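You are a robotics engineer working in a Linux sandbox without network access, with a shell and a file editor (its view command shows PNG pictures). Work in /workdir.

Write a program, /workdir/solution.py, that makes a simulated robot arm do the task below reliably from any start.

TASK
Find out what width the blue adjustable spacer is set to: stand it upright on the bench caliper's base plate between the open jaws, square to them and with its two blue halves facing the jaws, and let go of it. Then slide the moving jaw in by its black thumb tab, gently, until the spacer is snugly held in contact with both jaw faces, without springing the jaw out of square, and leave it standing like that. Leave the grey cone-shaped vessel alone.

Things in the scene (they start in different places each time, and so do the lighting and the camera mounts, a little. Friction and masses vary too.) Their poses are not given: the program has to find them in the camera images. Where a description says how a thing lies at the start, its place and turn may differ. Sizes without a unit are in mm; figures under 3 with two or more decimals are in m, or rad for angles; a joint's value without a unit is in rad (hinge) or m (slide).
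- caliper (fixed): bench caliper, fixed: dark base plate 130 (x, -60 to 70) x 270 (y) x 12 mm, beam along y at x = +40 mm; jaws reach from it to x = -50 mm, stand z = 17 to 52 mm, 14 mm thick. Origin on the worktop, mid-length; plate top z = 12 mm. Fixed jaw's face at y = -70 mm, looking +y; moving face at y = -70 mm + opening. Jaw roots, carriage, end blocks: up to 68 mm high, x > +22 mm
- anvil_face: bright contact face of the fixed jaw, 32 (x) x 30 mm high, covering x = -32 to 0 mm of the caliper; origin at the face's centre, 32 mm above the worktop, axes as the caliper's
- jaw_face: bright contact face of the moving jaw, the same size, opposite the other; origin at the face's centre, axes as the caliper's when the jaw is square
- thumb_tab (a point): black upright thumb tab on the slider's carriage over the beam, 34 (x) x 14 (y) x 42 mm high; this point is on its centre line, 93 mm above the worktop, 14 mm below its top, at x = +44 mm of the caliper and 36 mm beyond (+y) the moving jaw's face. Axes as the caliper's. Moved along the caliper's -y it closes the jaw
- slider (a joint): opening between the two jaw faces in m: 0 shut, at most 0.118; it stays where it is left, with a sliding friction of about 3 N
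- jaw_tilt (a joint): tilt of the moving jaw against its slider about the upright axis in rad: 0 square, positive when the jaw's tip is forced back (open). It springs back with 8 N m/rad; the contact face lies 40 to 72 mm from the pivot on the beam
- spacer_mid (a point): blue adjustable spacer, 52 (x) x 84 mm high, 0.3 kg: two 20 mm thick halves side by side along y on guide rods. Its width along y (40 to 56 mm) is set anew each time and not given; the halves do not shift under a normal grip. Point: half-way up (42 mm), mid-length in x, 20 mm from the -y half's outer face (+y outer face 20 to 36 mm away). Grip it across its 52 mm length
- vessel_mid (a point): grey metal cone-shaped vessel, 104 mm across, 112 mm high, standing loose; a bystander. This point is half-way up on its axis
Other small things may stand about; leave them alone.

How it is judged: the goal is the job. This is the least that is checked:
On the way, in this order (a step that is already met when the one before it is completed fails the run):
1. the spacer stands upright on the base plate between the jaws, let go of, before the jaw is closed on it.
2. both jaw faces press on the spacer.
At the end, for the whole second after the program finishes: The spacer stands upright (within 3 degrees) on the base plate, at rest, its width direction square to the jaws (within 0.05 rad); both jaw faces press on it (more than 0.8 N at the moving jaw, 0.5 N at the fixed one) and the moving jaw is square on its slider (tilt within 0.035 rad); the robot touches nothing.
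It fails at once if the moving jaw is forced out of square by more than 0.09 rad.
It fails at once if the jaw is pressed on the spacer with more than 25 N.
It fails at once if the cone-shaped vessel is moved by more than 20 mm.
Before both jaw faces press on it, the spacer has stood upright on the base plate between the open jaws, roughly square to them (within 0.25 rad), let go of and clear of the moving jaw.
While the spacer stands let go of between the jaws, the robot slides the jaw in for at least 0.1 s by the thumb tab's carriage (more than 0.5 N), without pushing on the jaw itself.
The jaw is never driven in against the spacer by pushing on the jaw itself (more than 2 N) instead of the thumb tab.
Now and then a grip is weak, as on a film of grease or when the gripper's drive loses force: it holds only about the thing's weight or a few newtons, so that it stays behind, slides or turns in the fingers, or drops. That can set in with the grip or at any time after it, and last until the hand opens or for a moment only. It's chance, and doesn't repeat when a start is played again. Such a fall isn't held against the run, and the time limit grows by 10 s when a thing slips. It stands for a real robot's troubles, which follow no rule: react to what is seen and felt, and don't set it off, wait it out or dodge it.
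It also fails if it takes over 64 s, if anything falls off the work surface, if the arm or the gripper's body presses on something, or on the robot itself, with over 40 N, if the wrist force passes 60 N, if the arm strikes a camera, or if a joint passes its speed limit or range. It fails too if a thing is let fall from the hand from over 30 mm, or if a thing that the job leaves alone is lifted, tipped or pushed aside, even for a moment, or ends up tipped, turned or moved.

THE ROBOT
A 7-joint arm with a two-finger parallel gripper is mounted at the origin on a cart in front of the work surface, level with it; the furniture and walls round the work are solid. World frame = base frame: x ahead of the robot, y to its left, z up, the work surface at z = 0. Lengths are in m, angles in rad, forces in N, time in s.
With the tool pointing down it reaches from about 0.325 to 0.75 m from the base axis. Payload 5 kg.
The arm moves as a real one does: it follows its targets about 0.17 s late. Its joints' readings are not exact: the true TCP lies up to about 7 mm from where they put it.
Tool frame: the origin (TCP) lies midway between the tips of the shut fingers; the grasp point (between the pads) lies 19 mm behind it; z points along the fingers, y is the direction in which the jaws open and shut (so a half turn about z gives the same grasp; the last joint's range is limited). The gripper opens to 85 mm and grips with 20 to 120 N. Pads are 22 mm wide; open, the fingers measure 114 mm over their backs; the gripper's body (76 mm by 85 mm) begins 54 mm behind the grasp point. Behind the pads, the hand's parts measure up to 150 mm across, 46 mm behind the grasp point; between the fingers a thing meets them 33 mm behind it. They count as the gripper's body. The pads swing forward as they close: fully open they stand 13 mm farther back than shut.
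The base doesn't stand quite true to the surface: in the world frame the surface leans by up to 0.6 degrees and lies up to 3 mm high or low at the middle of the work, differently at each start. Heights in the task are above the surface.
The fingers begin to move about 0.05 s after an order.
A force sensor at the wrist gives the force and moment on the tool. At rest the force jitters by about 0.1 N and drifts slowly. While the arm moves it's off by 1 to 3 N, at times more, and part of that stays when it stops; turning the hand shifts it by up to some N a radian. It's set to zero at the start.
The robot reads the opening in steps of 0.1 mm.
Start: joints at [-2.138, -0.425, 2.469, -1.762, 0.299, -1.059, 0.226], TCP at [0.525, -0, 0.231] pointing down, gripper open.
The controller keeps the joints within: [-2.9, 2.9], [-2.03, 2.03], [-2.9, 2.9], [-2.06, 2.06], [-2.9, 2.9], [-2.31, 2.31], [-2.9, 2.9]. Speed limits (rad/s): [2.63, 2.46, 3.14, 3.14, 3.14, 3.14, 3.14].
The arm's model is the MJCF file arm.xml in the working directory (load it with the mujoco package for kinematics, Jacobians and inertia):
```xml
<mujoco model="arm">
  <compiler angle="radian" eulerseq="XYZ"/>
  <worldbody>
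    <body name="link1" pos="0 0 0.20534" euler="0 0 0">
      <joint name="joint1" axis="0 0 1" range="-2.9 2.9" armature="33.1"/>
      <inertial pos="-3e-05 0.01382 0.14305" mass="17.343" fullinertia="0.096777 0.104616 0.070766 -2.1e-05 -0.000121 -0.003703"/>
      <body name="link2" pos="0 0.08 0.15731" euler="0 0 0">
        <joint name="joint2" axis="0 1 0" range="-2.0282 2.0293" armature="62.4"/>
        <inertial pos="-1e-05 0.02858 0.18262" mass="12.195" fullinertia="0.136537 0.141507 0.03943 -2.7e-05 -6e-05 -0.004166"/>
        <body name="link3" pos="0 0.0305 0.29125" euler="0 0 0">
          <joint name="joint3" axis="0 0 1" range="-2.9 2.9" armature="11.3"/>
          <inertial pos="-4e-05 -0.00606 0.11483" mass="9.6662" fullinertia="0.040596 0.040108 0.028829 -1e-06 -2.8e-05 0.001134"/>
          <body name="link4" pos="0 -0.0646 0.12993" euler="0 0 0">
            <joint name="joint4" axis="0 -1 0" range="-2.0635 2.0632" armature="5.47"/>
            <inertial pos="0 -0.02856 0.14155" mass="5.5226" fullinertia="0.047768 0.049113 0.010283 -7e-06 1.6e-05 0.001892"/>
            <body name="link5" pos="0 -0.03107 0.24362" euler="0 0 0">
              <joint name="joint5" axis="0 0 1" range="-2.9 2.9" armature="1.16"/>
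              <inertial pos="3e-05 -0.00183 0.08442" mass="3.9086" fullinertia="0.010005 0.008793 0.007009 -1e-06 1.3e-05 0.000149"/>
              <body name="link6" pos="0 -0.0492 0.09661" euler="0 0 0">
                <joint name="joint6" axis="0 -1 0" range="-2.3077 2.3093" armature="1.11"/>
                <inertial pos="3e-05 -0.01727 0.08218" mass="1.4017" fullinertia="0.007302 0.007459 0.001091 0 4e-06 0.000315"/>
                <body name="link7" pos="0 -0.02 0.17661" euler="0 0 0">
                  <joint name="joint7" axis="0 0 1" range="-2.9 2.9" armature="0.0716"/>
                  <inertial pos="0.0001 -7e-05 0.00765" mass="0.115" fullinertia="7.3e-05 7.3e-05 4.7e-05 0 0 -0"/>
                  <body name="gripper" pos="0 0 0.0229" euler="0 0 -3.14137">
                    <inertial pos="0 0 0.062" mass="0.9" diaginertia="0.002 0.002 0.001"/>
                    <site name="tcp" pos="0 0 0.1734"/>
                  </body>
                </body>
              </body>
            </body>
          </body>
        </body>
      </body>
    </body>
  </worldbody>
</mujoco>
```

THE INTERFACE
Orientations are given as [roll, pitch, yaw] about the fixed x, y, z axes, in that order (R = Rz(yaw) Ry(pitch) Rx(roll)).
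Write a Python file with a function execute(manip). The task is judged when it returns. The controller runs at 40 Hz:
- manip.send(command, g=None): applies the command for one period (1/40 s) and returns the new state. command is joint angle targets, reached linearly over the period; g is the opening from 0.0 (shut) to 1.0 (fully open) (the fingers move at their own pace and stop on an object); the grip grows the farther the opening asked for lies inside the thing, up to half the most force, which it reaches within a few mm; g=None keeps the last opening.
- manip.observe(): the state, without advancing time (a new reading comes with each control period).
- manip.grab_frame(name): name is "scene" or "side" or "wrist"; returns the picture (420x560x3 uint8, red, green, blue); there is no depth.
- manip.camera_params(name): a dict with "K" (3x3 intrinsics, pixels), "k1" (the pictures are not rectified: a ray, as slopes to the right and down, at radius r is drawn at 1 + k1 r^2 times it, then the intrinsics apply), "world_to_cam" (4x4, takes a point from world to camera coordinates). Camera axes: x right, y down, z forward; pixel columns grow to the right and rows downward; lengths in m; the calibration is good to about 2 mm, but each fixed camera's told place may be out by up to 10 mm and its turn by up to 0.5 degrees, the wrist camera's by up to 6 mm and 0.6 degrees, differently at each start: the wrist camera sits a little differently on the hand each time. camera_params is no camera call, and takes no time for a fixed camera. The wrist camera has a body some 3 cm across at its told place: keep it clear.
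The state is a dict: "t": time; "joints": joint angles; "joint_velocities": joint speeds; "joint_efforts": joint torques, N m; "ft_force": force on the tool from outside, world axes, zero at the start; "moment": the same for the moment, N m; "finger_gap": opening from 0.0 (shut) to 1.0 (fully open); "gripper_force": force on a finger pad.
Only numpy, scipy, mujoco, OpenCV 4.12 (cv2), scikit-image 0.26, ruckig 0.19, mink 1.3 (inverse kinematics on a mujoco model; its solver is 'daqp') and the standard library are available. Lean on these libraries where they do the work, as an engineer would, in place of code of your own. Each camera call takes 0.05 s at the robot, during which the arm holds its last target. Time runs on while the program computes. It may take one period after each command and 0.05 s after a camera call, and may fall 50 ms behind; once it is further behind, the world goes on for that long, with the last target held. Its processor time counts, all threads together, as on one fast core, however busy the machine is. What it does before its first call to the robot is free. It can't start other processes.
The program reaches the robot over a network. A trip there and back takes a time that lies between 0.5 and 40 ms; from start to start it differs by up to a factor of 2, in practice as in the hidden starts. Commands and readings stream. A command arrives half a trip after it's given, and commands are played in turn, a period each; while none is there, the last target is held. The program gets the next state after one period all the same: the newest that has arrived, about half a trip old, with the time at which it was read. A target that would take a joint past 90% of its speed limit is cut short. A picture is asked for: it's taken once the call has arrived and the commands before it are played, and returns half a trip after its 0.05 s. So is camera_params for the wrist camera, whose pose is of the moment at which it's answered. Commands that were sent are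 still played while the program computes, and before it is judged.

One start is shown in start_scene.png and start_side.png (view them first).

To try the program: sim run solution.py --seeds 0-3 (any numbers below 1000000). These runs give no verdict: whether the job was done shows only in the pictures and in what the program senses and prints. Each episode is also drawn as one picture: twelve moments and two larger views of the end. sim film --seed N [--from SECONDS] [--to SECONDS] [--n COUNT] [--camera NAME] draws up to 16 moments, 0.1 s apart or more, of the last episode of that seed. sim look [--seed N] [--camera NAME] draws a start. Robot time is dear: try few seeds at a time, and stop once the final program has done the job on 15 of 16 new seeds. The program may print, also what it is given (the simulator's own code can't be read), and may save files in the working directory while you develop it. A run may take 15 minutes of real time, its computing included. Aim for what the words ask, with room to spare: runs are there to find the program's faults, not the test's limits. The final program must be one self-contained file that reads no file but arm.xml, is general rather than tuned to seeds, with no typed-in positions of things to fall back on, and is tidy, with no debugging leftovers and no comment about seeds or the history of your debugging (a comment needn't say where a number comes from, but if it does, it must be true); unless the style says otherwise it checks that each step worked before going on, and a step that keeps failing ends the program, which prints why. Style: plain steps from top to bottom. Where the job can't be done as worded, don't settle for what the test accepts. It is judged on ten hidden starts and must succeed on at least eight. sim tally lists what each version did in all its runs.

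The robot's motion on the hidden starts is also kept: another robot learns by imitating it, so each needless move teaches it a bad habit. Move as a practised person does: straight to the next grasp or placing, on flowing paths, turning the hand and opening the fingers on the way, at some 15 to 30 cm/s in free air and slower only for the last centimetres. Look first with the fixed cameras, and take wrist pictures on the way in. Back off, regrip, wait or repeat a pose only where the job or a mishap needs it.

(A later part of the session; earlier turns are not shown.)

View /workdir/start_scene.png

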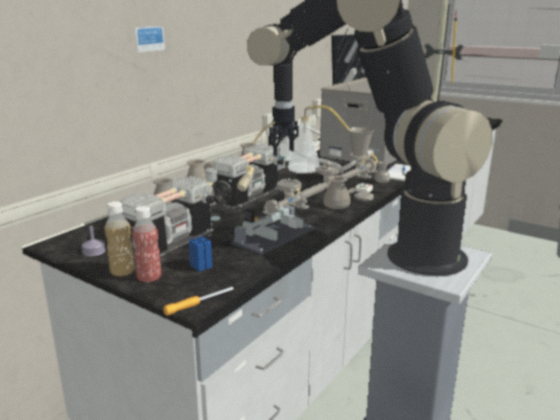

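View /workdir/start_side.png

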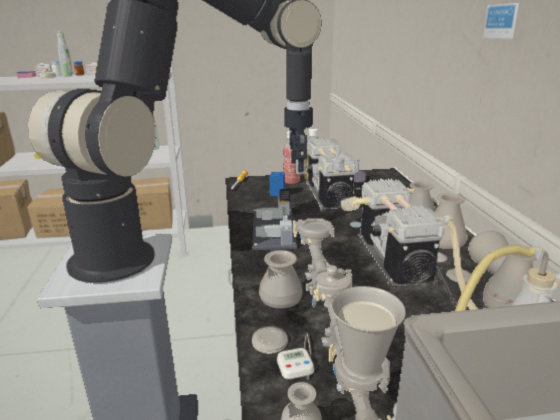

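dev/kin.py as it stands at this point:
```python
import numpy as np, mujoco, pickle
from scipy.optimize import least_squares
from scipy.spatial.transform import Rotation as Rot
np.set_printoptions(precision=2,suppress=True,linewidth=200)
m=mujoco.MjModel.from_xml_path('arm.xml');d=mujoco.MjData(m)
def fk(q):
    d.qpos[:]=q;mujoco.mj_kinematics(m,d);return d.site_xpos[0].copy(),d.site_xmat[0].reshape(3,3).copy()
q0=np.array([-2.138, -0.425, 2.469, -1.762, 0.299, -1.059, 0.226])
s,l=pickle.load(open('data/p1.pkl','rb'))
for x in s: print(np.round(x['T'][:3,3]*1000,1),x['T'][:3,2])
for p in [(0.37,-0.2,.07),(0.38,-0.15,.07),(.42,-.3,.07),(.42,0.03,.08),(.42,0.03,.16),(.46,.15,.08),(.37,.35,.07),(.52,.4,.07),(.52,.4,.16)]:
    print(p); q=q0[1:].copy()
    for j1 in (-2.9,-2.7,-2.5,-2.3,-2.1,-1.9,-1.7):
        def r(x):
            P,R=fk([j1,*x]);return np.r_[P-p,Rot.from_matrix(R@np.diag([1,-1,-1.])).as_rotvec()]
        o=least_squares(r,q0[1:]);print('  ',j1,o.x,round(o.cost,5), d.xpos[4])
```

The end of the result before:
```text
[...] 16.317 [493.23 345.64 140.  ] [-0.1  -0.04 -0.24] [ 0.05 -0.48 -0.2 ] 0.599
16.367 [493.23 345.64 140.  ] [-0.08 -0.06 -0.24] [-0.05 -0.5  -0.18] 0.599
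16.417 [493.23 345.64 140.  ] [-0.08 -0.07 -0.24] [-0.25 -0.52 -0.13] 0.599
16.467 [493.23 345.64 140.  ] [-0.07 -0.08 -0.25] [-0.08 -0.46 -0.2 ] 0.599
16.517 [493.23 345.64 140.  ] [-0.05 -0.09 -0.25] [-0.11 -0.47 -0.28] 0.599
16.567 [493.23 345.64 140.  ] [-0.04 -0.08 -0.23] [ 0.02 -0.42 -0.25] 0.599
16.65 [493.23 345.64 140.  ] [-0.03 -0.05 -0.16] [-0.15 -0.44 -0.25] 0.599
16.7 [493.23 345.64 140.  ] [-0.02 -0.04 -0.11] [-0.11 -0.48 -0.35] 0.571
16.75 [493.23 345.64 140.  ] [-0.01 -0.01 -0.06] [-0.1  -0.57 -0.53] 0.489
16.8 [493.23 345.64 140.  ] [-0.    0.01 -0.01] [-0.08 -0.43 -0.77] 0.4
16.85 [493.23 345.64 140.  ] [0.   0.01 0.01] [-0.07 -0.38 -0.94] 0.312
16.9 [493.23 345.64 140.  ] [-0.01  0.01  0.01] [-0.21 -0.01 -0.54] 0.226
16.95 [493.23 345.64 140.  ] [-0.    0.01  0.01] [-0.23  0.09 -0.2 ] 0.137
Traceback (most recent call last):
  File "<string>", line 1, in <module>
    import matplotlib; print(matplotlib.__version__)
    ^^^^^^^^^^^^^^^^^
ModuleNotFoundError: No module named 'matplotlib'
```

```bash
cd /workdir; cat > dev/vision.py <<'E'
import itertools

import cv2
import mink
import mujoco
import numpy as np
import ruckig
from scipy.spatial.transform import Rotation

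cv2.setNumThreads(1)
MM = 1e-3


def transform(xyz=(0, 0, 0), rpy=(0, 0, 0)):
    pose = np.eye(4)
    pose[:3, :3] = Rotation.from_euler("xyz", rpy).as_matrix()
    pose[:3, 3] = xyz
    return pose


def apply(pose, points):
    return np.asarray(points) @ pose[:3, :3].T + pose[:3, 3]


def corners(low, high):
    return np.array(list(itertools.product(*zip(low, high))))


# ---------------------------------------------------------------- models

class Shape:
    """Edge samples of a thing made of boxes and round marks, given in mm.

    A box is (x0, x1, y0, y1, z0, z1, slide, sign) and a mark, which faces +z, is
    (x, y, z, radius, slide, sign). A part moves along y by `slide` times the thing's
    adjustable size. `sign` is +1 if it shows brighter than its surroundings, else -1.
    """

    def __init__(self, boxes, marks=(), spacing=4, top_edges=False):
        rows = []
        axes = np.eye(3)
        for *span, slide, sign in boxes:
            span = np.reshape(span, (3, 2)).astype(float)
            for face, rim, along in itertools.permutations(range(3)):
                count = round(np.ptp(span[along]) / spacing)
                for i, j, k in itertools.product((0, 1), (0, 1), range(count)):
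                    point = (axes[face] * span[face, i] + axes[rim] * span[rim, j]
                             + axes[along] * np.interp(k + 0.5, (0, count), span[along]))
                    rows.append([*point, *axes[face] * (2 * i - 1), *axes[rim] * (2 * j - 1),
                                 slide, sign, top_edges and face == 2 and i == 1])
        for x, y, z, radius, slide, sign in marks:
            for angle in np.linspace(0, 2 * np.pi, 10, endpoint=False):
                out = np.array([np.cos(angle), np.sin(angle), 0])
                rows.append([*(np.array([x, y, z]) + radius * out), 0, 0, 1, *out, slide, sign, 1])
        rows, boxes = np.array(rows, float), np.array(boxes, float)
        self.points, self.face, self.out = rows[:, :3] * MM, rows[:, 3:6], rows[:, 6:9]
        self.along = np.cross(self.face, self.out)
        self.slide, self.sign, self.drawn = np.outer(rows[:, 9], axes[1]), rows[:, 10], rows[:, 11] > 0
        self.low, self.high = boxes[:, 0:6:2] * MM, boxes[:, 1:6:2] * MM
        self.box_slide = np.outer(boxes[:, 6], axes[1])

    def outline(self, view, pose, size):
        """The edges facing the camera: their points, slides, and image directions of rising brightness."""
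        eye = apply(np.linalg.inv(pose), view.pose[:3, 3])
        points = self.points + size * self.slide
        sight = eye - points
        keep = np.flatnonzero(((sight * self.face).sum(1) > 0)
                              & (self.drawn | ((sight * self.out).sum(1) <= 0)))
        start = points[keep] + 0.3 * MM * (self.face[keep] + self.out[keep])
        near, far = (((side + size * self.box_slide).T[:, :, None] - start.T[:, None]) / (sight[keep].T[:, None] + 1e-12)
                     for side in (self.low, self.high))
        enter, leave = np.minimum(near, far).max(0), np.maximum(near, far).min(0)
        keep = keep[~(leave > np.maximum(enter, 0)).any(0)]
        points = points[keep]
        pixel, ahead, inside = view.project(apply(
            pose, [points, points + MM * self.along[keep], points - MM * self.out[keep]]))
        normal = (ahead - pixel)[:, ::-1] * (1, -1)
        normal /= np.linalg.norm(normal, axis=1, keepdims=True) + 1e-9
        normal *= (np.sign((normal * (inside - pixel)).sum(1)) * self.sign[keep])[:, None]
        return points, self.slide[keep], normal


CALIPER_FRAME = [
    (-60, 70, -135, 135, 0, 12, 0, 1),          # base plate
    (23, 57, -132, -113, 12, 63, 0, 1),         # end blocks
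    (23, 57, 113, 132, 12, 63, 0, 1),
    (33.5, 46.5, -113, 113, 46, 64, 0, 1),      # beam
    (23, 57, -102, -73, 12, 68, 0, 1),          # fixed jaw: root, arm, tip, contact face
    (-34.5, 23, -88, -74, 17, 52, 0, 1),
    (-50, -34.5, -87, -75, 17, 51, 0, 1),
    (-32, 0, -74, -70, 17, 47, 0, 1)]
CALIPER_SLIDER = [
    (22, 58, -66, -16, 17, 67, 1, 1),           # carriage
    (-34.5, 22, -66, -52, 17, 52, 1, 1),        # moving jaw: arm, tip, contact face
    (-50, -34.5, -65, -53, 17, 51, 1, 1),
    (-32, 0, -70, -66, 17, 47, 1, 1),
    (27, 61, -41, -27, 67, 107, 1, -1)]         # thumb tab
SCREWS = [(x, y, 14, 4, 0, 1) for x in (-51, 62) for y in (-123, 123)]
CALIPER_BARE = Shape(CALIPER_FRAME, SCREWS, top_edges=True)
CALIPER_COARSE = Shape(CALIPER_FRAME, spacing=9, top_edges=True)
CALIPER = Shape(CALIPER_FRAME + CALIPER_SLIDER, SCREWS, top_edges=True)

SPACER = Shape([(-26, 26, 0, 20, -42, 42, -0.5, 1), (-26, 26, -20, 0, -42, 42, 0.5, 1)],
               [(x, y, 42, 4, -y / 20, -1) for x in (-15, 15) for y in (-10, 10)])

PAD_FRAME = transform(rpy=(0, np.pi / 2, 0))
PADS = Shape([(13, 50.5, 43.7, 50, 10.9, 11, 0, 1), (13, 50.5, -50, -43.7, 10.9, 11, 0, 1)], spacing=1.5)


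# ---------------------------------------------------------------- vision

class View:
    """One rectified picture with its camera's pose in the world."""

    def __init__(self, picture, params, pose):
        self.K, self.pose = np.asarray(params["K"]), pose
        self.matrix = self.K @ np.linalg.inv(pose)[:3]
        picture = cv2.undistort(picture, self.K, np.array([params["k1"], 0, 0, 0]))
        red, green, blue = cv2.split(picture.astype(np.float32))
        self.grey = np.sqrt((red + green + blue) / 3 + 4)
        self.blue = np.clip(blue - red - 0.1 * blue, 0, None) / 16
        self.is_blue = ((blue > 1.6 * red + 15) & (blue > 1.25 * green)).astype(np.uint8)
        self.clear = np.pad(np.ones(np.subtract(red.shape, 8), np.float32), 4)

    def project(self, points):
        uvw = points @ self.matrix[:, :3].T + self.matrix[:, 3]
        return uvw[..., :2] / uvw[..., 2:]

    def ray(self, pixel):
        ray = self.pose[:3, :3] @ np.linalg.solve(self.K, [*pixel, 1])
        return ray / np.linalg.norm(ray)

    def at_height(self, pixel, z):
        ray = self.ray(pixel)
        return self.pose[:3, 3] + ray * (z - self.pose[2, 3]) / ray[2]

    def hide(self, points):
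        """Mark the picture behind the convex hull of some world points as hidden."""
        hull = cv2.convexHull(np.round(self.project(points)).astype(np.int32))
        cv2.fillConvexPoly(self.clear, hull, 0)


def sample(image, pixels):
    pixels = np.atleast_3d(pixels.T).T if pixels.ndim == 2 else pixels
    return cv2.remap(image, np.ascontiguousarray(pixels, np.float32), None, cv2.INTER_LINEAR)


def grid(reach_x, reach_y, step):
    xs, ys = (np.arange(-round(r / step), round(r / step) + 1) * step for r in (reach_x, reach_y))
    return np.array([(x, y, 0) for x in xs for y in ys])


def search(view, image, shape, guesses, shifts, blur):
    """Slide each (pose, size) guess over the shifts; return its best (score, pose, size).

    The score is the mean agreement of the model's edge directions with the picture's.
    """
    smooth = cv2.GaussianBlur(image, (0, 0), blur)
    gx, gy = (cv2.Sobel(smooth, cv2.CV_32F, *order) / 8 for order in ((1, 0), (0, 1)))
    gain = view.clear / (cv2.magnitude(gx, gy) + 0.3 / blur)
    field = cv2.merge([gx * gain, gy * gain])
    moves = (shifts @ view.matrix[:, :3].T).astype(np.float32)
    results = []
    for pose, size in guesses:
        points, _, normal = shape.outline(view, pose, size)
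        uvw = (apply(pose, points) @ view.matrix[:, :3].T + view.matrix[:, 3]).astype(np.float32)
        u, v, w = (moves[:, i, None] + uvw[:, i] for i in range(3))
        found = cv2.remap(field, u / w, v / w, cv2.INTER_NEAREST)
        scores = found.reshape(len(shifts), -1) @ normal.astype(np.float32).ravel() / len(points)
        best = pose.copy()
        best[:3, 3] += shifts[scores.argmax()]
        results.append((scores.max(), best, size))
    return results


def best_of(results):
    return max(results, key=lambda result: result[0])


def fit(view, image, shape, pose, size, spread, reaches=(6, 4, 3, 2, 2)):
    """Pull the model onto the picture's edges; return (share of edges matched, pose, size).

    `spread` is how far the guess may be off: along and about the thing's axes, and in size.
    """
    image = cv2.GaussianBlur(image, (0, 0), 0.7)
    spread, total, matched = np.asarray(spread), np.zeros(7), 0.0
    for reach in reaches:
        points, slide, normal = shape.outline(view, pose, size)
        pixel = view.project(apply(pose, points))
        seen = sample(view.clear, pixel[None])[0] > 0.99
        if seen.sum() < 20:
            return 0.0, pose, size
        points, slide, normal, pixel = points[seen], slide[seen], normal[seen], pixel[seen]

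        steps = np.arange(-reach - 1, reach + 1.1, 0.5)
        profile = sample(image, pixel[:, None] + steps[:, None] * normal[:, None])
        slope = profile[:, 2:] - profile[:, :-2]
        before, peak, after = slope[:, :-2], slope[:, 1:-1], slope[:, 2:]
        merit = np.where((peak >= before) & (peak > after) & (peak > 0.25), peak / (abs(peak) + 0.6), 0)
        pick = np.arange(len(points)), (merit * np.exp(-0.5 * (steps[2:-2] / reach) ** 2)).argmax(1)
        bend = np.minimum(before[pick] - 2 * peak[pick] + after[pick], -1e-6)
        miss = steps[2:-2][pick[1]] + 0.25 * np.clip((before[pick] - after[pick]) / bend, -1, 1)
        merit = merit[pick]

        motions = np.array([np.broadcast_to(axis, points.shape) for axis in np.eye(3)]
                           + [np.cross(axis, points) for axis in np.eye(3)] + [slide])
        jacobian = ((view.project(apply(pose, points + 1e-4 * motions)) - pixel) * normal).sum(2).T * 1e4 * spread
        step = np.zeros(7)
        for _ in range(4):
            weighted = jacobian.T * merit / (1 + ((miss - jacobian @ step) / (0.35 * reach)) ** 2) / 2
            step = np.linalg.solve(weighted @ jacobian + np.eye(7), weighted @ miss - total)
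        matched = np.mean((merit > 0) & (abs(miss - jacobian @ step) < 1.2))
        total += step
        step *= spread
        pose, size = pose @ transform(step[:3], step[3:6]), size + step[6]
    return matched, pose, size
E
cat > dev/util.py <<'E'
import numpy as np, cv2
def overlay(V,view,shape,pose,size,chan=None,f=2,img=None):
    if img is None:
        g=view.grey if chan is None else chan
        img=cv2.cvtColor(np.clip(g*15*(0.6+0.4*view.clear),0,255).astype(np.uint8),cv2.COLOR_GRAY2BGR)
        img=cv2.resize(img,None,fx=f,fy=f,interpolation=cv2.INTER_CUBIC)
    p,_,n=shape.outline(view,pose,size)
    for u in view.project(V.apply(pose,p)):
        u=(u+.5)*f-.5
        if abs(u).max()<5000: cv2.circle(img,(int(round(u[0])),int(round(u[1]))),1,(0,0,255),-1)
    return img
def tile(ims,n,name):
    ims=list(ims)
    while len(ims)%n: ims.append(ims[0]*0)
    cv2.imwrite(name,np.vstack([np.hstack(ims[i:i+n]) for i in range(0,len(ims),n)]))
def desc(T):
    from scipy.spatial.transform import Rotation
    return np.round(T[:3,3]*1000,1),np.round(Rotation.from_matrix(T[:3,:3]).as_euler('xyz'),3)
E
mkdir -p looks; for i in 0 1 2 3 4 5; do cp pics/look_$((i*3+3)).png looks/w$i.png; done; for i in $(seq 6 25); do cp pics/look_$(( (i-6)*2+20 )).png looks/w$i.png; done
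for s in $(seq 26 65); do p=$(sim look --seed $s --camera wrist | awk '{print $2}'); cp $p looks/w$s.png; done
cat > dev/t1.py <<'E'
import sys,pickle,time;sys.path.insert(0,'dev')
import vision as V
from vision import *
from util import *
np.set_printoptions(precision=2,suppress=True,linewidth=200)
s,l=pickle.load(open('data/p1.pkl','rb'));w=s[2];C=np.linalg.inv(w['p']['world_to_cam']);M=np.linalg.inv(w['T'])@C
ims=[];ims2=[];R=[]
for i in range(66):
    im=cv2.imread(f'looks/w{i}.png')[...,::-1].copy()
    t=time.process_time()
    v=View(im,w['p'],M)
    sc,P,_=best_of(search(v,v.grey,PADS,[(transform((0,0,z))@PAD_FRAME,0) for z in (-.004,0,.004)],grid(.009,.009,.001),1.5))
    q,P,_=fit(v,v.grey,PADS,P,0,[.005]*3+[.003]*3+[0]);H=P@np.linalg.inv(PAD_FRAME)
    t1=time.process_time()
    ims2.append(overlay(V,v,PADS,P,0)[540:760,240:1040])
    v=View(im,w['p'],w['T']@np.linalg.inv(H)@M);v.clear[285:]=0
    r=search(v,v.grey,CALIPER_COARSE,[(transform((.48,.1,0),(0,0,a)),0) for a in np.arange(-.6,.61,.06)],grid(.13,.2,.005),2.5)
    sc2,P,_=best_of(r);t2=time.process_time()
    q2,P2,_=fit(v,v.grey,CALIPER_BARE,P,0,[.01,.01,.004,.005,.005,.05,0])
    print(i,'pads %.2f %.2f'%(sc,q),*desc(H),'cal %.2f %.2f'%(sc2,q2),*desc(P2),np.array([t1-t,t2-t1,time.process_time()-t2]))
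    R.append(np.r_[H[:3,3],P2[:3,3]]*1000)
    ims.append(overlay(V,v,CALIPER_BARE,P2,0)[100:700,:700])
print(np.mean(R,0),np.std(R,0),np.min(R,0),np.max(R,0))
tile(ims[:9],3,'a.png');tile(ims2[:12],2,'b.png')
E
OMP_NUM_THREADS=1 python dev/t1.py
```

View /workdir/a.png

View /workdir/b.png

```text
0 pads 0.60 0.47 [-3.   1.6 -5.9] [ 0.  0. -0.] cal 0.25 0.67 [450.6 236.4  -7.2] [ 0.    0.   -0.28] [0.02 0.33 0.01]
1 pads 0.65 0.48 [-3.1 -3.7 -3.6] [ 0.  0. -0.] cal 0.32 0.63 [521.6 230.5  -5.3] [0.   0.   0.14] [0.01 0.28 0.01]
2 pads 0.55 0.46 [-4.6  1.4 -3.9] [-0.  0.  0.] cal 0.35 0.58 [454.4 164.8  -9.2] [ 0.    0.01 -0.25] [0.01 0.29 0.01]
3 pads 0.52 0.44 [ 0.5 -0.2 -6.1] [ 0.  0. -0.] cal 0.27 0.45 [444.4  39.1  -8.1] [ 0.    0.   -0.02] [0.01 0.29 0.01]
4 pads 0.58 0.50 [ 1.1 -0.3  3.2] [ 0. -0.  0.] cal 0.36 0.65 [467.1 196.4  -1.5] [ 0.    0.01 -0.25] [0.01 0.3  0.01]
5 pads 0.54 0.47 [ 3.9  0.9 -1. ] [-0.  0.  0.] cal 0.38 0.55 [458.4 127.3  -5.8] [ 0.01  0.   -0.16] [0.01 0.32 0.01]
6 pads 0.59 0.60 [-0.8  2.3 -4.4] [ 0. -0.  0.] cal 0.39 0.60 [501.1 221.3  -1.1] [ 0.01  0.01 -0.12] [0.01 0.28 0.01]
7 pads 0.45 0.48 [ 0.1 -0.8 -6.1] [-0. -0.  0.] cal 0.28 0.64 [464.1 198.9  -6.2] [ 0.01  0.01 -0.18] [0.01 0.26 0.01]
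8 pads 0.63 0.47 [-2.4 -2.  -4.6] [-0. -0. -0.] cal 0.39 0.68 [480.7 193.4  -7.8] [0.   0.01 0.06] [0.01 0.24 0.01]
9 pads 0.46 0.47 [-0.   3.1 -6. ] [ 0.  0. -0.] cal 0.31 0.61 [432.3 167.8 -10.6] [0.   0.   0.06] [0.01 0.22 0.01]
10 pads 0.62 0.48 [-4.5 -3.4  0.3] [ 0.  0. -0.] cal 0.34 0.50 [449.  153.   -6.2] [ 0.    0.01 -0.22] [0.01 0.27 0.01]
11 pads 0.70 0.63 [-5.8  1.9  0.3] [-0. -0. -0.] cal 0.33 0.63 [520.8 249.6  -9.2] [ 0.    0.   -0.28] [0.01 0.27 0.01]
12 pads 0.52 0.47 [ 1.2 -0.1 -5.8] [ 0. -0.  0.] cal 0.28 0.63 [521.  243.5  -4.5] [ 0.01  0.   -0.22] [0.01 0.25 0.01]
13 pads 0.62 0.44 [-1.1  3.2 -3.2] [-0.  0. -0.] cal 0.36 0.69 [477.7 203.8  -3.6] [ 0.    0.   -0.17] [0.01 0.25 0.01]
14 pads 0.59 0.48 [-3.5  1.8 -3.1] [ 0.  0. -0.] cal 0.36 0.68 [558.4 163.4  -4. ] [ 0.  -0.   0.1] [0.01 0.25 0.01]
15 pads 0.54 0.44 [ 0.2 -5.1 -4.3] [ 0. -0.  0.] cal 0.26 0.52 [520.9 260.   -4.8] [ 0.01  0.01 -0.27] [0.01 0.24 0.01]
16 pads 0.53 0.44 [-4.  -0.8 -4.5] [-0. -0. -0.] cal 0.32 0.63 [545.2 253.9  -3. ] [ 0.    0.01 -0.14] [0.01 0.27 0.01]
17 pads 0.54 0.52 [ 3.5 -0.4 -5.1] [-0.  0.  0.] cal 0.34 0.59 [458.  166.8  -4.1] [ 0.    0.   -0.13] [0.01 0.25 0.01]
18 pads 0.56 0.48 [-4.3  1.1 -6.2] [-0.  0.  0.] cal 0.43 0.68 [490.5 199.6  -3.8] [ 0.    0.   -0.26] [0.01 0.25 0.01]
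19 pads 0.63 0.47 [-2.7 -3.  -2. ] [-0.  0.  0.] cal 0.35 0.72 [523.9 210.2  -5.3] [ 0.01  0.   -0.27] [0.01 0.27 0.01]
20 pads 0.56 0.47 [-0.4  0.7 -4.6] [ 0. -0. -0.] cal 0.38 0.67 [477.4 206.   -3.9] [ 0.    0.   -0.05] [0.01 0.28 0.01]
21 pads 0.61 0.51 [ 2.  -0.4 -5.8] [-0.  0.  0.] cal 0.36 0.54 [487.  152.   -5.9] [-0.    0.01 -0.25] [0.01 0.25 0.01]
22 pads 0.59 0.46 [-2.2  0.3  0.2] [-0.  0.  0.] cal 0.37 0.61 [458.  205.   -6.7] [0.   0.   0.01] [0.01 0.27 0.01]
23 pads 0.54 0.48 [-2.1  0.7 -5.2] [-0. -0. -0.] cal 0.46 0.67 [496.4 183.9  -0.7] [-0.    0.   -0.24] [0.01 0.27 0.01]
24 pads 0.66 0.65 [ 3.6 -4.2 -0.2] [ 0.  0. -0.] cal 0.32 0.62 [536.5 240.6  -4.8] [ 0.01 -0.   -0.06] [0.01 0.28 0.01]
25 pads 0.70 0.74 [-3.6 -3.3 -3.1] [ 0.  0. -0.] cal 0.35 0.60 [454.2 146.9  -3.2] [ 0.   -0.   -0.12] [0.01 0.3  0.01]
26 pads 0.61 0.51 [-4.6 -0.5 -5.9] [0. 0. 0.] cal 0.43 0.67 [485.3 182.   -9.2] [0.01 0.01 0.02] [0.01 0.29 0.01]
27 pads 0.54 0.48 [ 0.1  3.  -0.1] [-0.  0.  0.] cal 0.30 0.68 [435.  177.1  -6.1] [ 0.    0.   -0.14] [0.01 0.26 0.01]
28 pads 0.64 0.50 [ 1.5 -2.4 -0.1] [-0.  0.  0.] cal 0.40 0.70 [500.6 210.9  -5.2] [ 0.   -0.   -0.28] [0.01 0.3  0.01]
29 pads 0.61 0.48 [-3.8  1.1 -4.4] [ 0. -0.  0.] cal 0.23 0.56 [507.3 277.9  -3.3] [ 0.    0.   -0.17] [0.01 0.27 0.01]
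30 pads 0.62 0.52 [-4.6  0.5  0.4] [ 0.  0. -0.] cal 0.39 0.73 [483.9 199.8  -7.7] [ 0.   -0.   -0.03] [0.02 0.28 0.01]
31 pads 0.66 0.53 [ 2.   4.3 -3.7] [-0.  0. -0.] cal 0.32 0.64 [503.1 241.4  -7.5] [ 0.    0.   -0.09] [0.01 0.25 0.01]
32 pads 0.58 0.53 [-0.5 -0.6 -3.9] [ 0. -0. -0.] cal 0.40 0.54 [470.  142.   -3.1] [ 0.    0.   -0.15] [0.02 0.28 0.01]
33 pads 0.66 0.59 [ 4.2  0.4 -0.4] [-0.  0.  0.] cal 0.30 0.62 [536.1 243.8  -6.1] [ 0.    0.01 -0.18] [0.01 0.29 0.01]
34 pads 0.63 0.48 [-3.6 -1.7 -5.1] [-0.  0.  0.] cal 0.35 0.68 [529.9 215.6 -10.7] [0.01 0.   0.01] [0.01 0.28 0.01]
35 pads 0.58 0.47 [-3.8  0.9 -0.4] [ 0.  0. -0.] cal 0.29 0.59 [447.2 244.4  -6.8] [0.   0.   0.14] [0.01 0.25 0.01]
36 pads 0.61 0.56 [-0.6  2.6  0. ] [ 0.  0. -0.] cal 0.34 0.48 [451.5  35.6  -3.8] [ 0.   0.  -0.1] [0.01 0.27 0.01]
37 pads 0.59 0.49 [-2.9 -1.3  1.4] [-0.  0.  0.] cal 0.33 0.60 [476.8 241.   -9. ] [0.   0.   0.02] [0.01 0.28 0.01]
38 pads 0.53 0.43 [-3.   0.5 -4.5] [ 0. -0. -0.] cal 0.33 0.65 [531.2 251.8  -6.4] [ 0.    0.   -0.01] [0.01 0.27 0.01]
39 pads 0.62 0.46 [ 1.5  3.  -2.8] [ 0. -0. -0.] cal 0.42 0.54 [458.8  86.   -3.6] [ 0.01  0.   -0.15] [0.01 0.27 0.01]
40 pads 0.48 0.41 [-0.1 -3.9 -0.6] [ 0. -0. -0.] cal 0.33 0.54 [452.7 152.1  -6. ] [ 0.    0.01 -0.26] [0.01 0.33 0.01]
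41 pads 0.47 0.41 [ 4.4 -0.3 -1.9] [-0. -0. -0.] cal 0.23 0.56 [424.4 236.9  -2.9] [0.   0.   0.08] [0.01 0.3  0.01]
42 pads 0.64 0.53 [-1.5 -2.1 -3. ] [ 0.  0. -0.] cal 0.36 0.72 [510.6 224.6  -4.9] [0.   0.   0.03] [0.01 0.35 0.01]
43 pads 0.64 0.50 [ 3.2  0.  -3. ] [-0.  0.  0.] cal 0.33 0.52 [449.5 132.7  -2.7] [0.   0.   0.09] [0.01 0.28 0.01]
44 pads 0.65 0.61 [-1.2 -3.6 -4.6] [-0. -0.  0.] cal 0.32 0.71 [515.9 238.1  -4.4] [0.   0.   0.15] [0.01 0.3  0.01]
45 pads 0.72 0.62 [-4.1 -0.1 -0.8] [-0.  0.  0.] cal 0.33 0.66 [422.6 209.9  -6.6] [0.   0.   0.07] [0.02 0.34 0.01]
46 pads 0.57 0.46 [ 3.   0.1 -3.6] [0. 0. 0.] cal 0.32 0.50 [441.  129.9  -5.6] [ 0. -0. -0.] [0.02 0.27 0.01]
47 pads 0.54 0.42 [ 2.  -0.3 -0.2] [-0. -0. -0.] cal 0.40 0.56 [472.  131.7  -8.5] [-0.    0.   -0.24] [0.01 0.29 0.01]
48 pads 0.55 0.56 [ 4.7 -4.2 -1.6] [ 0.  0. -0.] cal 0.42 0.55 [456.9 126.7  -8.9] [ 0.   -0.    0.02] [0.02 0.31 0.01]
49 pads 0.50 0.47 [ 3.7  2.1 -6.5] [ 0. -0. -0.] cal 0.25 0.47 [442.2 128.3  -2.1] [0.   0.   0.01] [0.01 0.28 0.01]
50 pads 0.60 0.47 [-0.9  3.  -2.3] [-0. -0.  0.] cal 0.23 0.61 [421.8 260.4  -7.4] [0.01 0.   0.14] [0.02 0.36 0.01]
51 pads 0.56 0.50 [ 1.1 -2.2  4. ] [ 0.  0. -0.] cal 0.34 0.57 [498.8 231.3  -5.7] [ 0.01 -0.   -0.19] [0.01 0.29 0.01]
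52 pads 0.58 0.47 [-4.3  0.2  0.1] [0. 0. 0.] cal 0.30 0.61 [448.4 203.1  -6.1] [ 0.    0.   -0.29] [0.01 0.32 0.01]
53 pads 0.67 0.47 [ 0.1 -0.6  1. ] [-0.  0.  0.] cal 0.29 0.62 [453.9 257.7  -2.9] [0.   0.01 0.12] [0.01 0.36 0.01]
54 pads 0.65 0.57 [-1.4 -2.9  1.8] [-0.  0.  0.] cal 0.40 0.57 [455.3 134.6  -3.1] [ 0.01  0.   -0.03] [0.01 0.29 0.01]
55 pads 0.58 0.57 [ 2.8 -1.1 -4.4] [-0. -0.  0.] cal 0.44 0.52 [467.1 120.6  -2.1] [ 0.    0.01 -0.18] [0.01 0.3  0.01]
56 pads 0.69 0.47 [2.6 2.  0.1] [-0.  0.  0.] cal 0.41 0.82 [524.7 199.2  -5.3] [ 0.01 -0.    0.03] [0.01 0.33 0.01]
57 pads 0.59 0.50 [ 2.4 -0.1 -3.9] [ 0. -0. -0.] cal 0.25 0.55 [524.3 275.3  -3.3] [ 0.    0.   -0.14] [0.01 0.26 0.01]
58 pads 0.62 0.44 [ 2.3 -1.8 -3.9] [-0.  0.  0.] cal 0.42 0.55 [472.9 137.3  -8.4] [ 0.01  0.01 -0.19] [0.01 0.31 0.01]
59 pads 0.55 0.45 [ 2.1 -0.6 -2.8] [ 0. -0. -0.] cal 0.17 0.19 [ 522.2 -102.2   -2.3] [-0.    0.   -0.08] [0.01 0.27 0.01]
60 pads 0.60 0.52 [4.1 2.7 0.1] [ 0.  0. -0.] cal 0.32 0.60 [450.6 235.3  -6. ] [0.   0.   0.15] [0.01 0.32 0.01]
61 pads 0.55 0.47 [-2.8 -2.3 -2.1] [-0. -0.  0.] cal 0.39 0.74 [515.4 193.1 -11. ] [0.   0.   0.03] [0.02 0.31 0.01]
62 pads 0.59 0.47 [-4.3 -1.2 -4.3] [-0.  0.  0.] cal 0.29 0.63 [535.3 257.8  -6.1] [ 0.    0.   -0.17] [0.01 0.31 0.01]
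63 pads 0.65 0.60 [-2.3 -2.8 -0.1] [-0. -0.  0.] cal 0.38 0.72 [543.1 203.5  -2.3] [ 0.01  0.   -0.06] [0.01 0.29 0.01]
64 pads 0.51 0.43 [ 0.4 -1.2  0. ] [0. 0. 0.] cal 0.32 0.55 [530.2 245.7  -9.1] [ 0.    0.01 -0.14] [0.01 0.32 0.01]
65 pads 0.59 0.45 [-1.5 -3.6 -5.2] [-0.  0.  0.] cal 0.22 0.62 [434.  240.6  -8.8] [ 0.  -0.  -0.2] [0.01 0.28 0.01]
[ -0.54  -0.36  -2.55 482.6  190.42  -5.57] [ 2.85  2.15  2.54 35.96 64.17  2.48] [  -5.83   -5.12   -6.52  421.77 -102.17  -10.95] [  4.75   4.33   4.04 558.37 277.89  -0.68]
```

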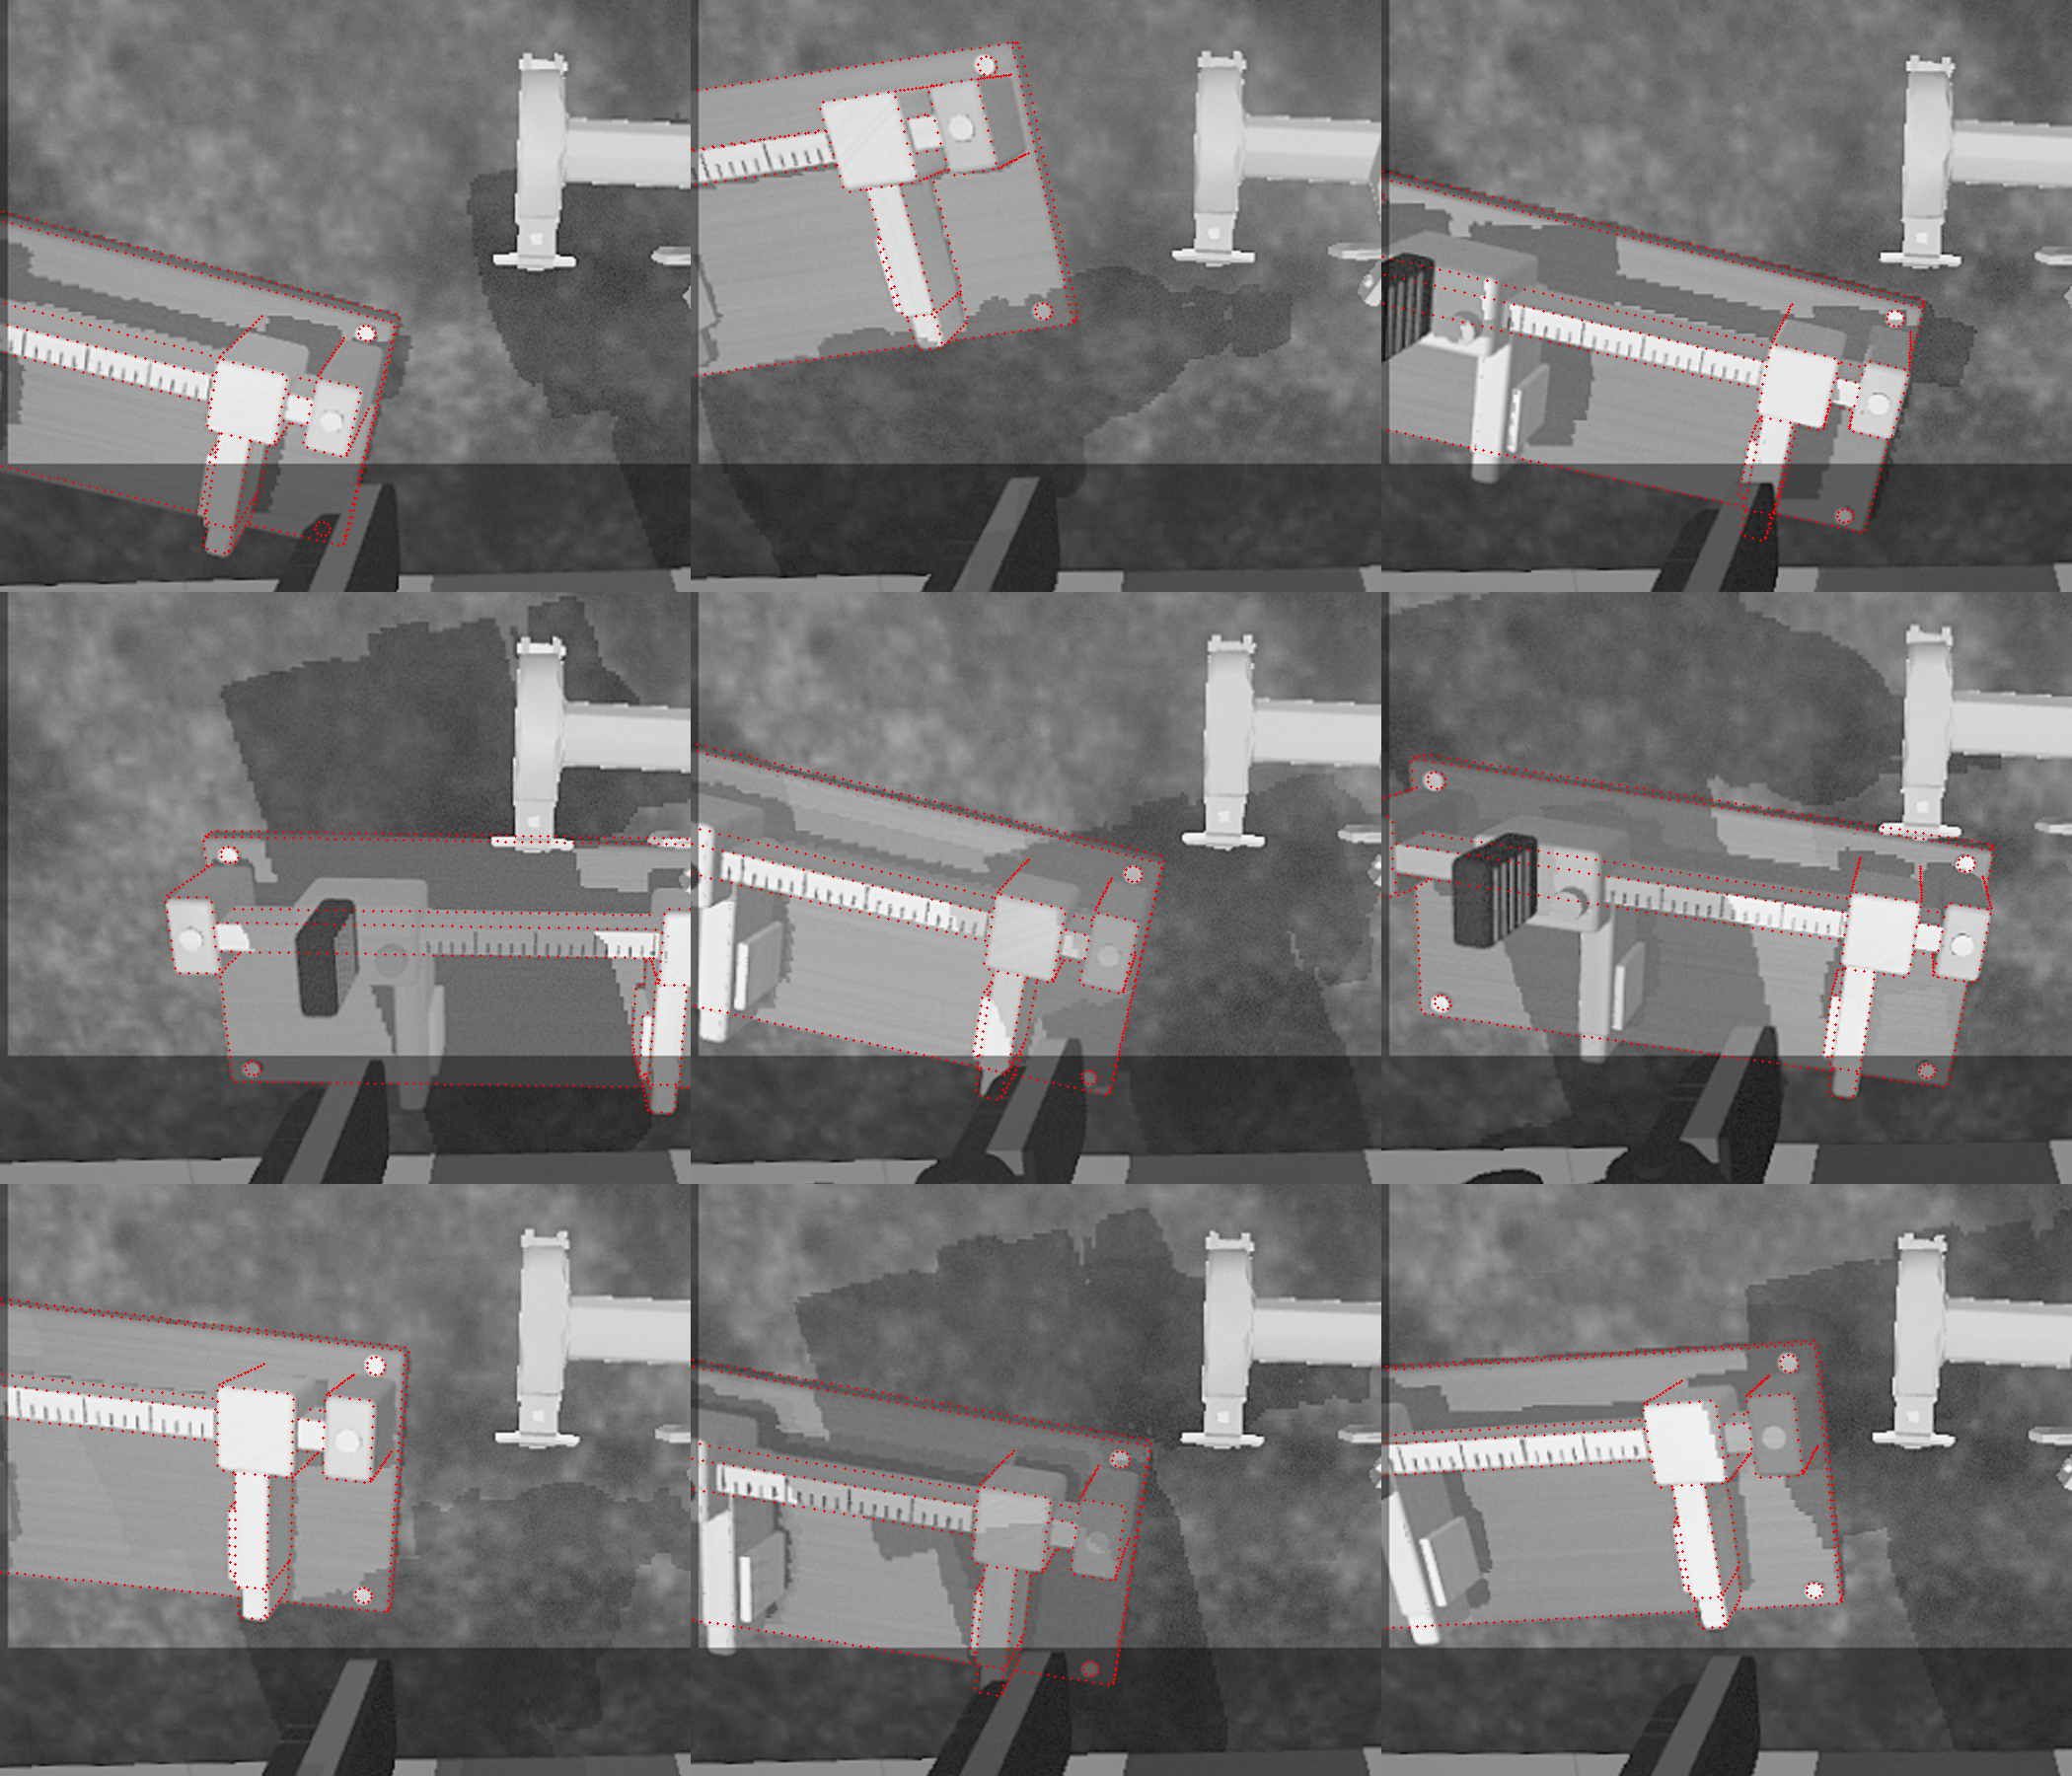

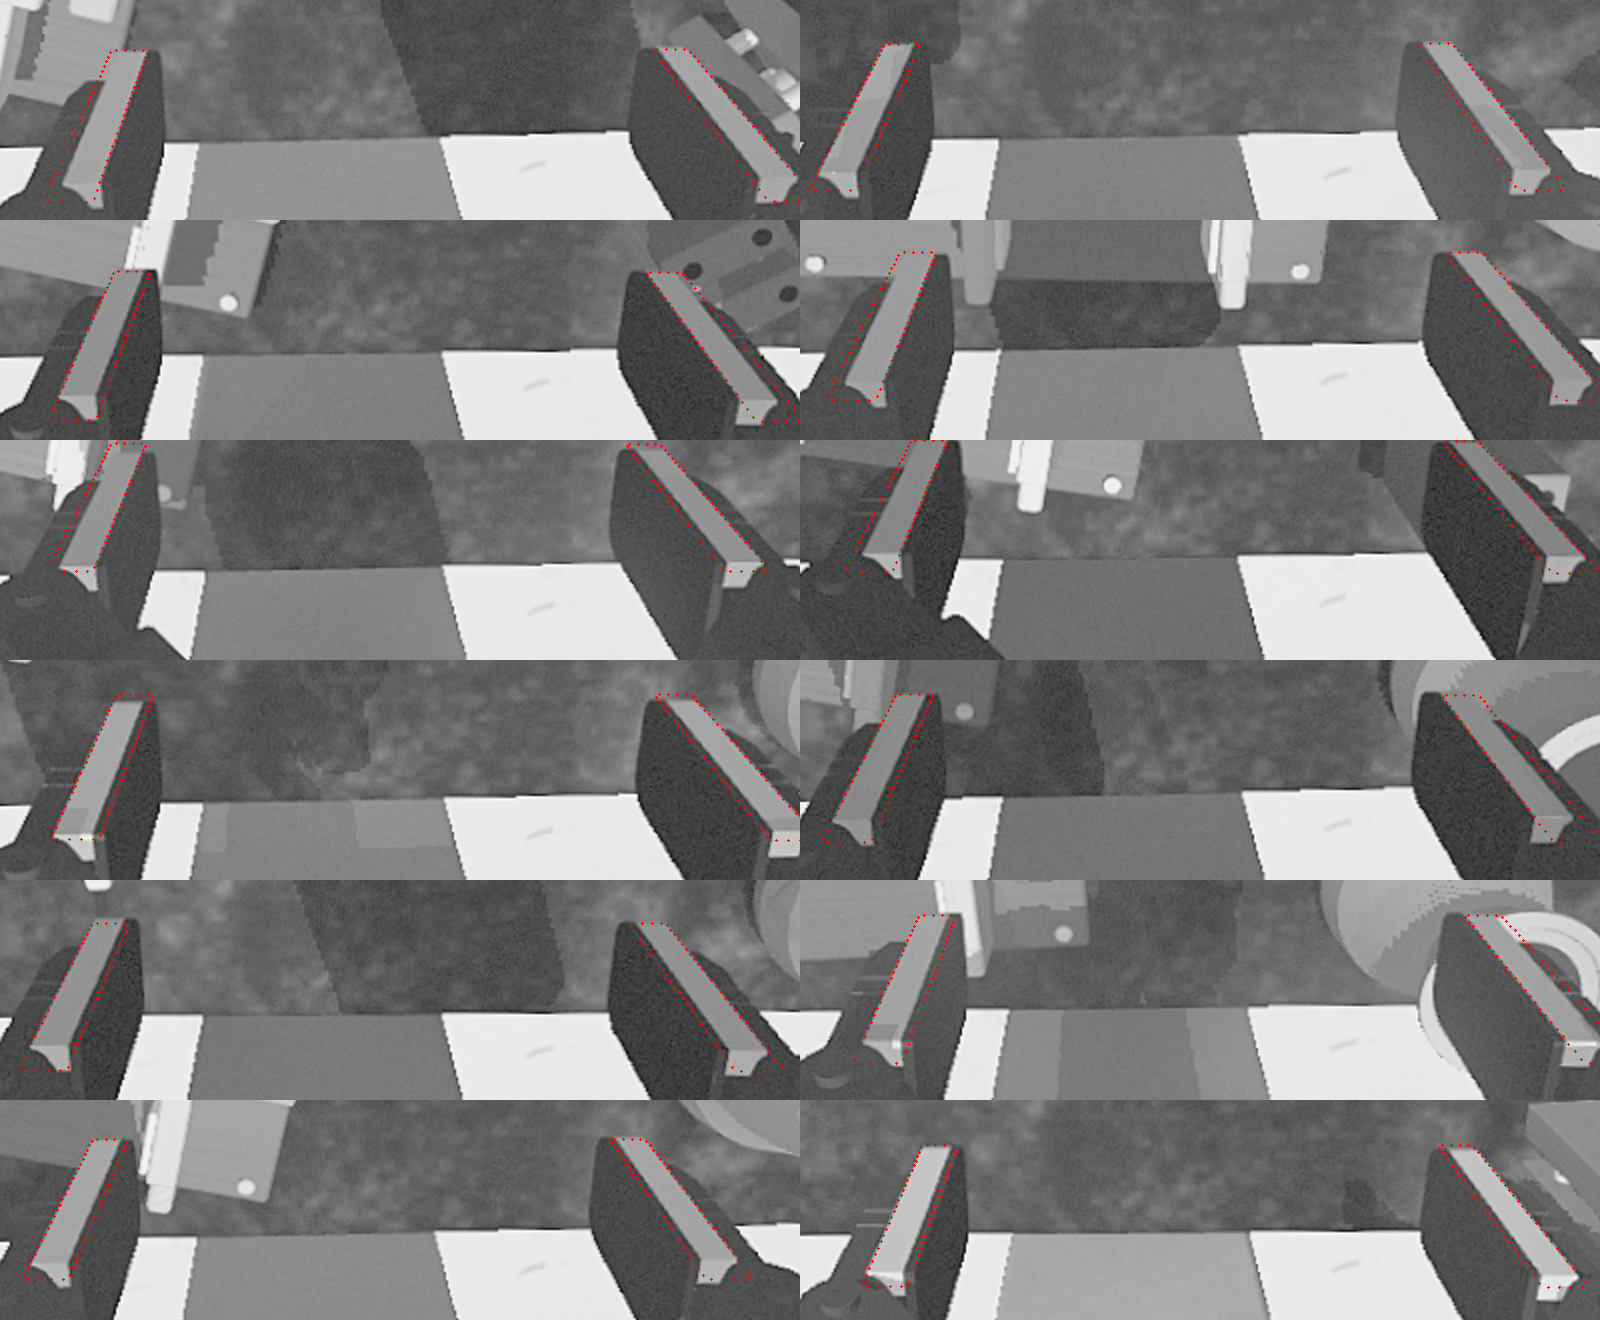

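```bash
cd /workdir; cat > dev/t2.py <<'E'
import sys,pickle,time;sys.path.insert(0,'dev')
import vision as V
from vision import *
from util import *
np.set_printoptions(precision=2,suppress=True,linewidth=200)
s,l=pickle.load(open('data/p1.pkl','rb'));w=s[2];C=np.linalg.inv(w['p']['world_to_cam']);M=np.linalg.inv(w['T'])@C
vs=[View(cv2.imread(f'looks/w{i}.png')[...,::-1].copy(),w['p'],M) for i in range(66)]
def run(a,b,tip,end,x=11):
    S=Shape([(tip,end,a,b,x-.1,x,0,1),(tip,end,-b,-a,x-.1,x,0,1)],spacing=1.5);R=[]
    for v in vs:
        sc,P,_=best_of(search(v,v.grey,S,[(transform((z,0,0))@PAD_FRAME,0) for z in (-.004,0,.004)],np.array([(0,y,z) for y in np.arange(-.007,.0071,.001) for z in np.arange(-.007,.0071,.001)]),1.5))
        q,P,_=fit(v,v.grey,S,P,0,[.005]*3+[.004]*3+[0]);H=P@np.linalg.inv(PAD_FRAME)
        R.append(np.r_[sc,q,H[:3,3]*1000,desc(H)[1]*1000])
    return np.array(R),S
for a,b,tip,end in [(43.7,48.7,13,46),(44,49,13,48),(44.5,49.5,13,48),(44.5,49.3,13,48),(44.5,49.7,13,48),(45,50,13,48),(45,50,13,50.5),(45.5,50.5,13,48)]:
    R,S=run(a,b,tip,end);print(a,b,tip,end,R.mean(0),R.std(0))
E
OMP_NUM_THREADS=1 python dev/t2.py; python -c "
import cv2,numpy as np
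cv2.imwrite('a.png',np.hstack([cv2.imread(f'looks/w{i}.png') for i in (59,29,65)]))"
```

View /workdir/a.png

```text
43.7 48.7 13 46 [ 0.58  0.9   0.97 -0.58 -5.89  0.24  0.2   0.02] [0.12 0.09 2.76 2.16 2.7  1.1  0.66 0.71]
44 49 13 48 [ 0.61  0.89  0.35 -0.73 -4.32  0.24  0.    0.17] [0.12 0.11 2.9  2.3  3.11 1.18 0.6  0.77]
44.5 49.5 13 48 [ 0.63  0.9  -0.2  -0.38 -3.42  0.24 -0.03  0.15] [0.13 0.11 2.83 2.26 2.87 1.23 0.67 1.05]
44.5 49.3 13 48 [ 0.63  0.89  0.07 -0.35 -3.78  0.11 -0.23  0.12] [0.12 0.1  2.82 2.24 2.84 0.99 0.57 0.98]
44.5 49.7 13 48 [ 0.63  0.91 -0.31 -0.33 -3.25  0.23  0.11  0.  ] [0.13 0.1  2.84 2.24 2.8  1.23 0.61 1.06]
45 50 13 48 [ 0.61  0.91 -0.92 -0.24 -2.11  0.2   0.15  0.21] [0.13 0.1  2.81 2.16 2.78 1.13 0.68 1.07]
45 50 13 50.5 [ 0.6   0.83 -0.63 -0.13 -1.98  0.26 -0.08 -0.02] [0.12 0.1  2.74 2.21 3.27 1.05 0.59 0.77]
45.5 50.5 13 48 [ 0.58  0.84 -0.87  0.15 -1.99  0.27  0.23 -0.08] [0.13 0.17 3.07 2.64 3.88 0.98 0.54 0.96]
```

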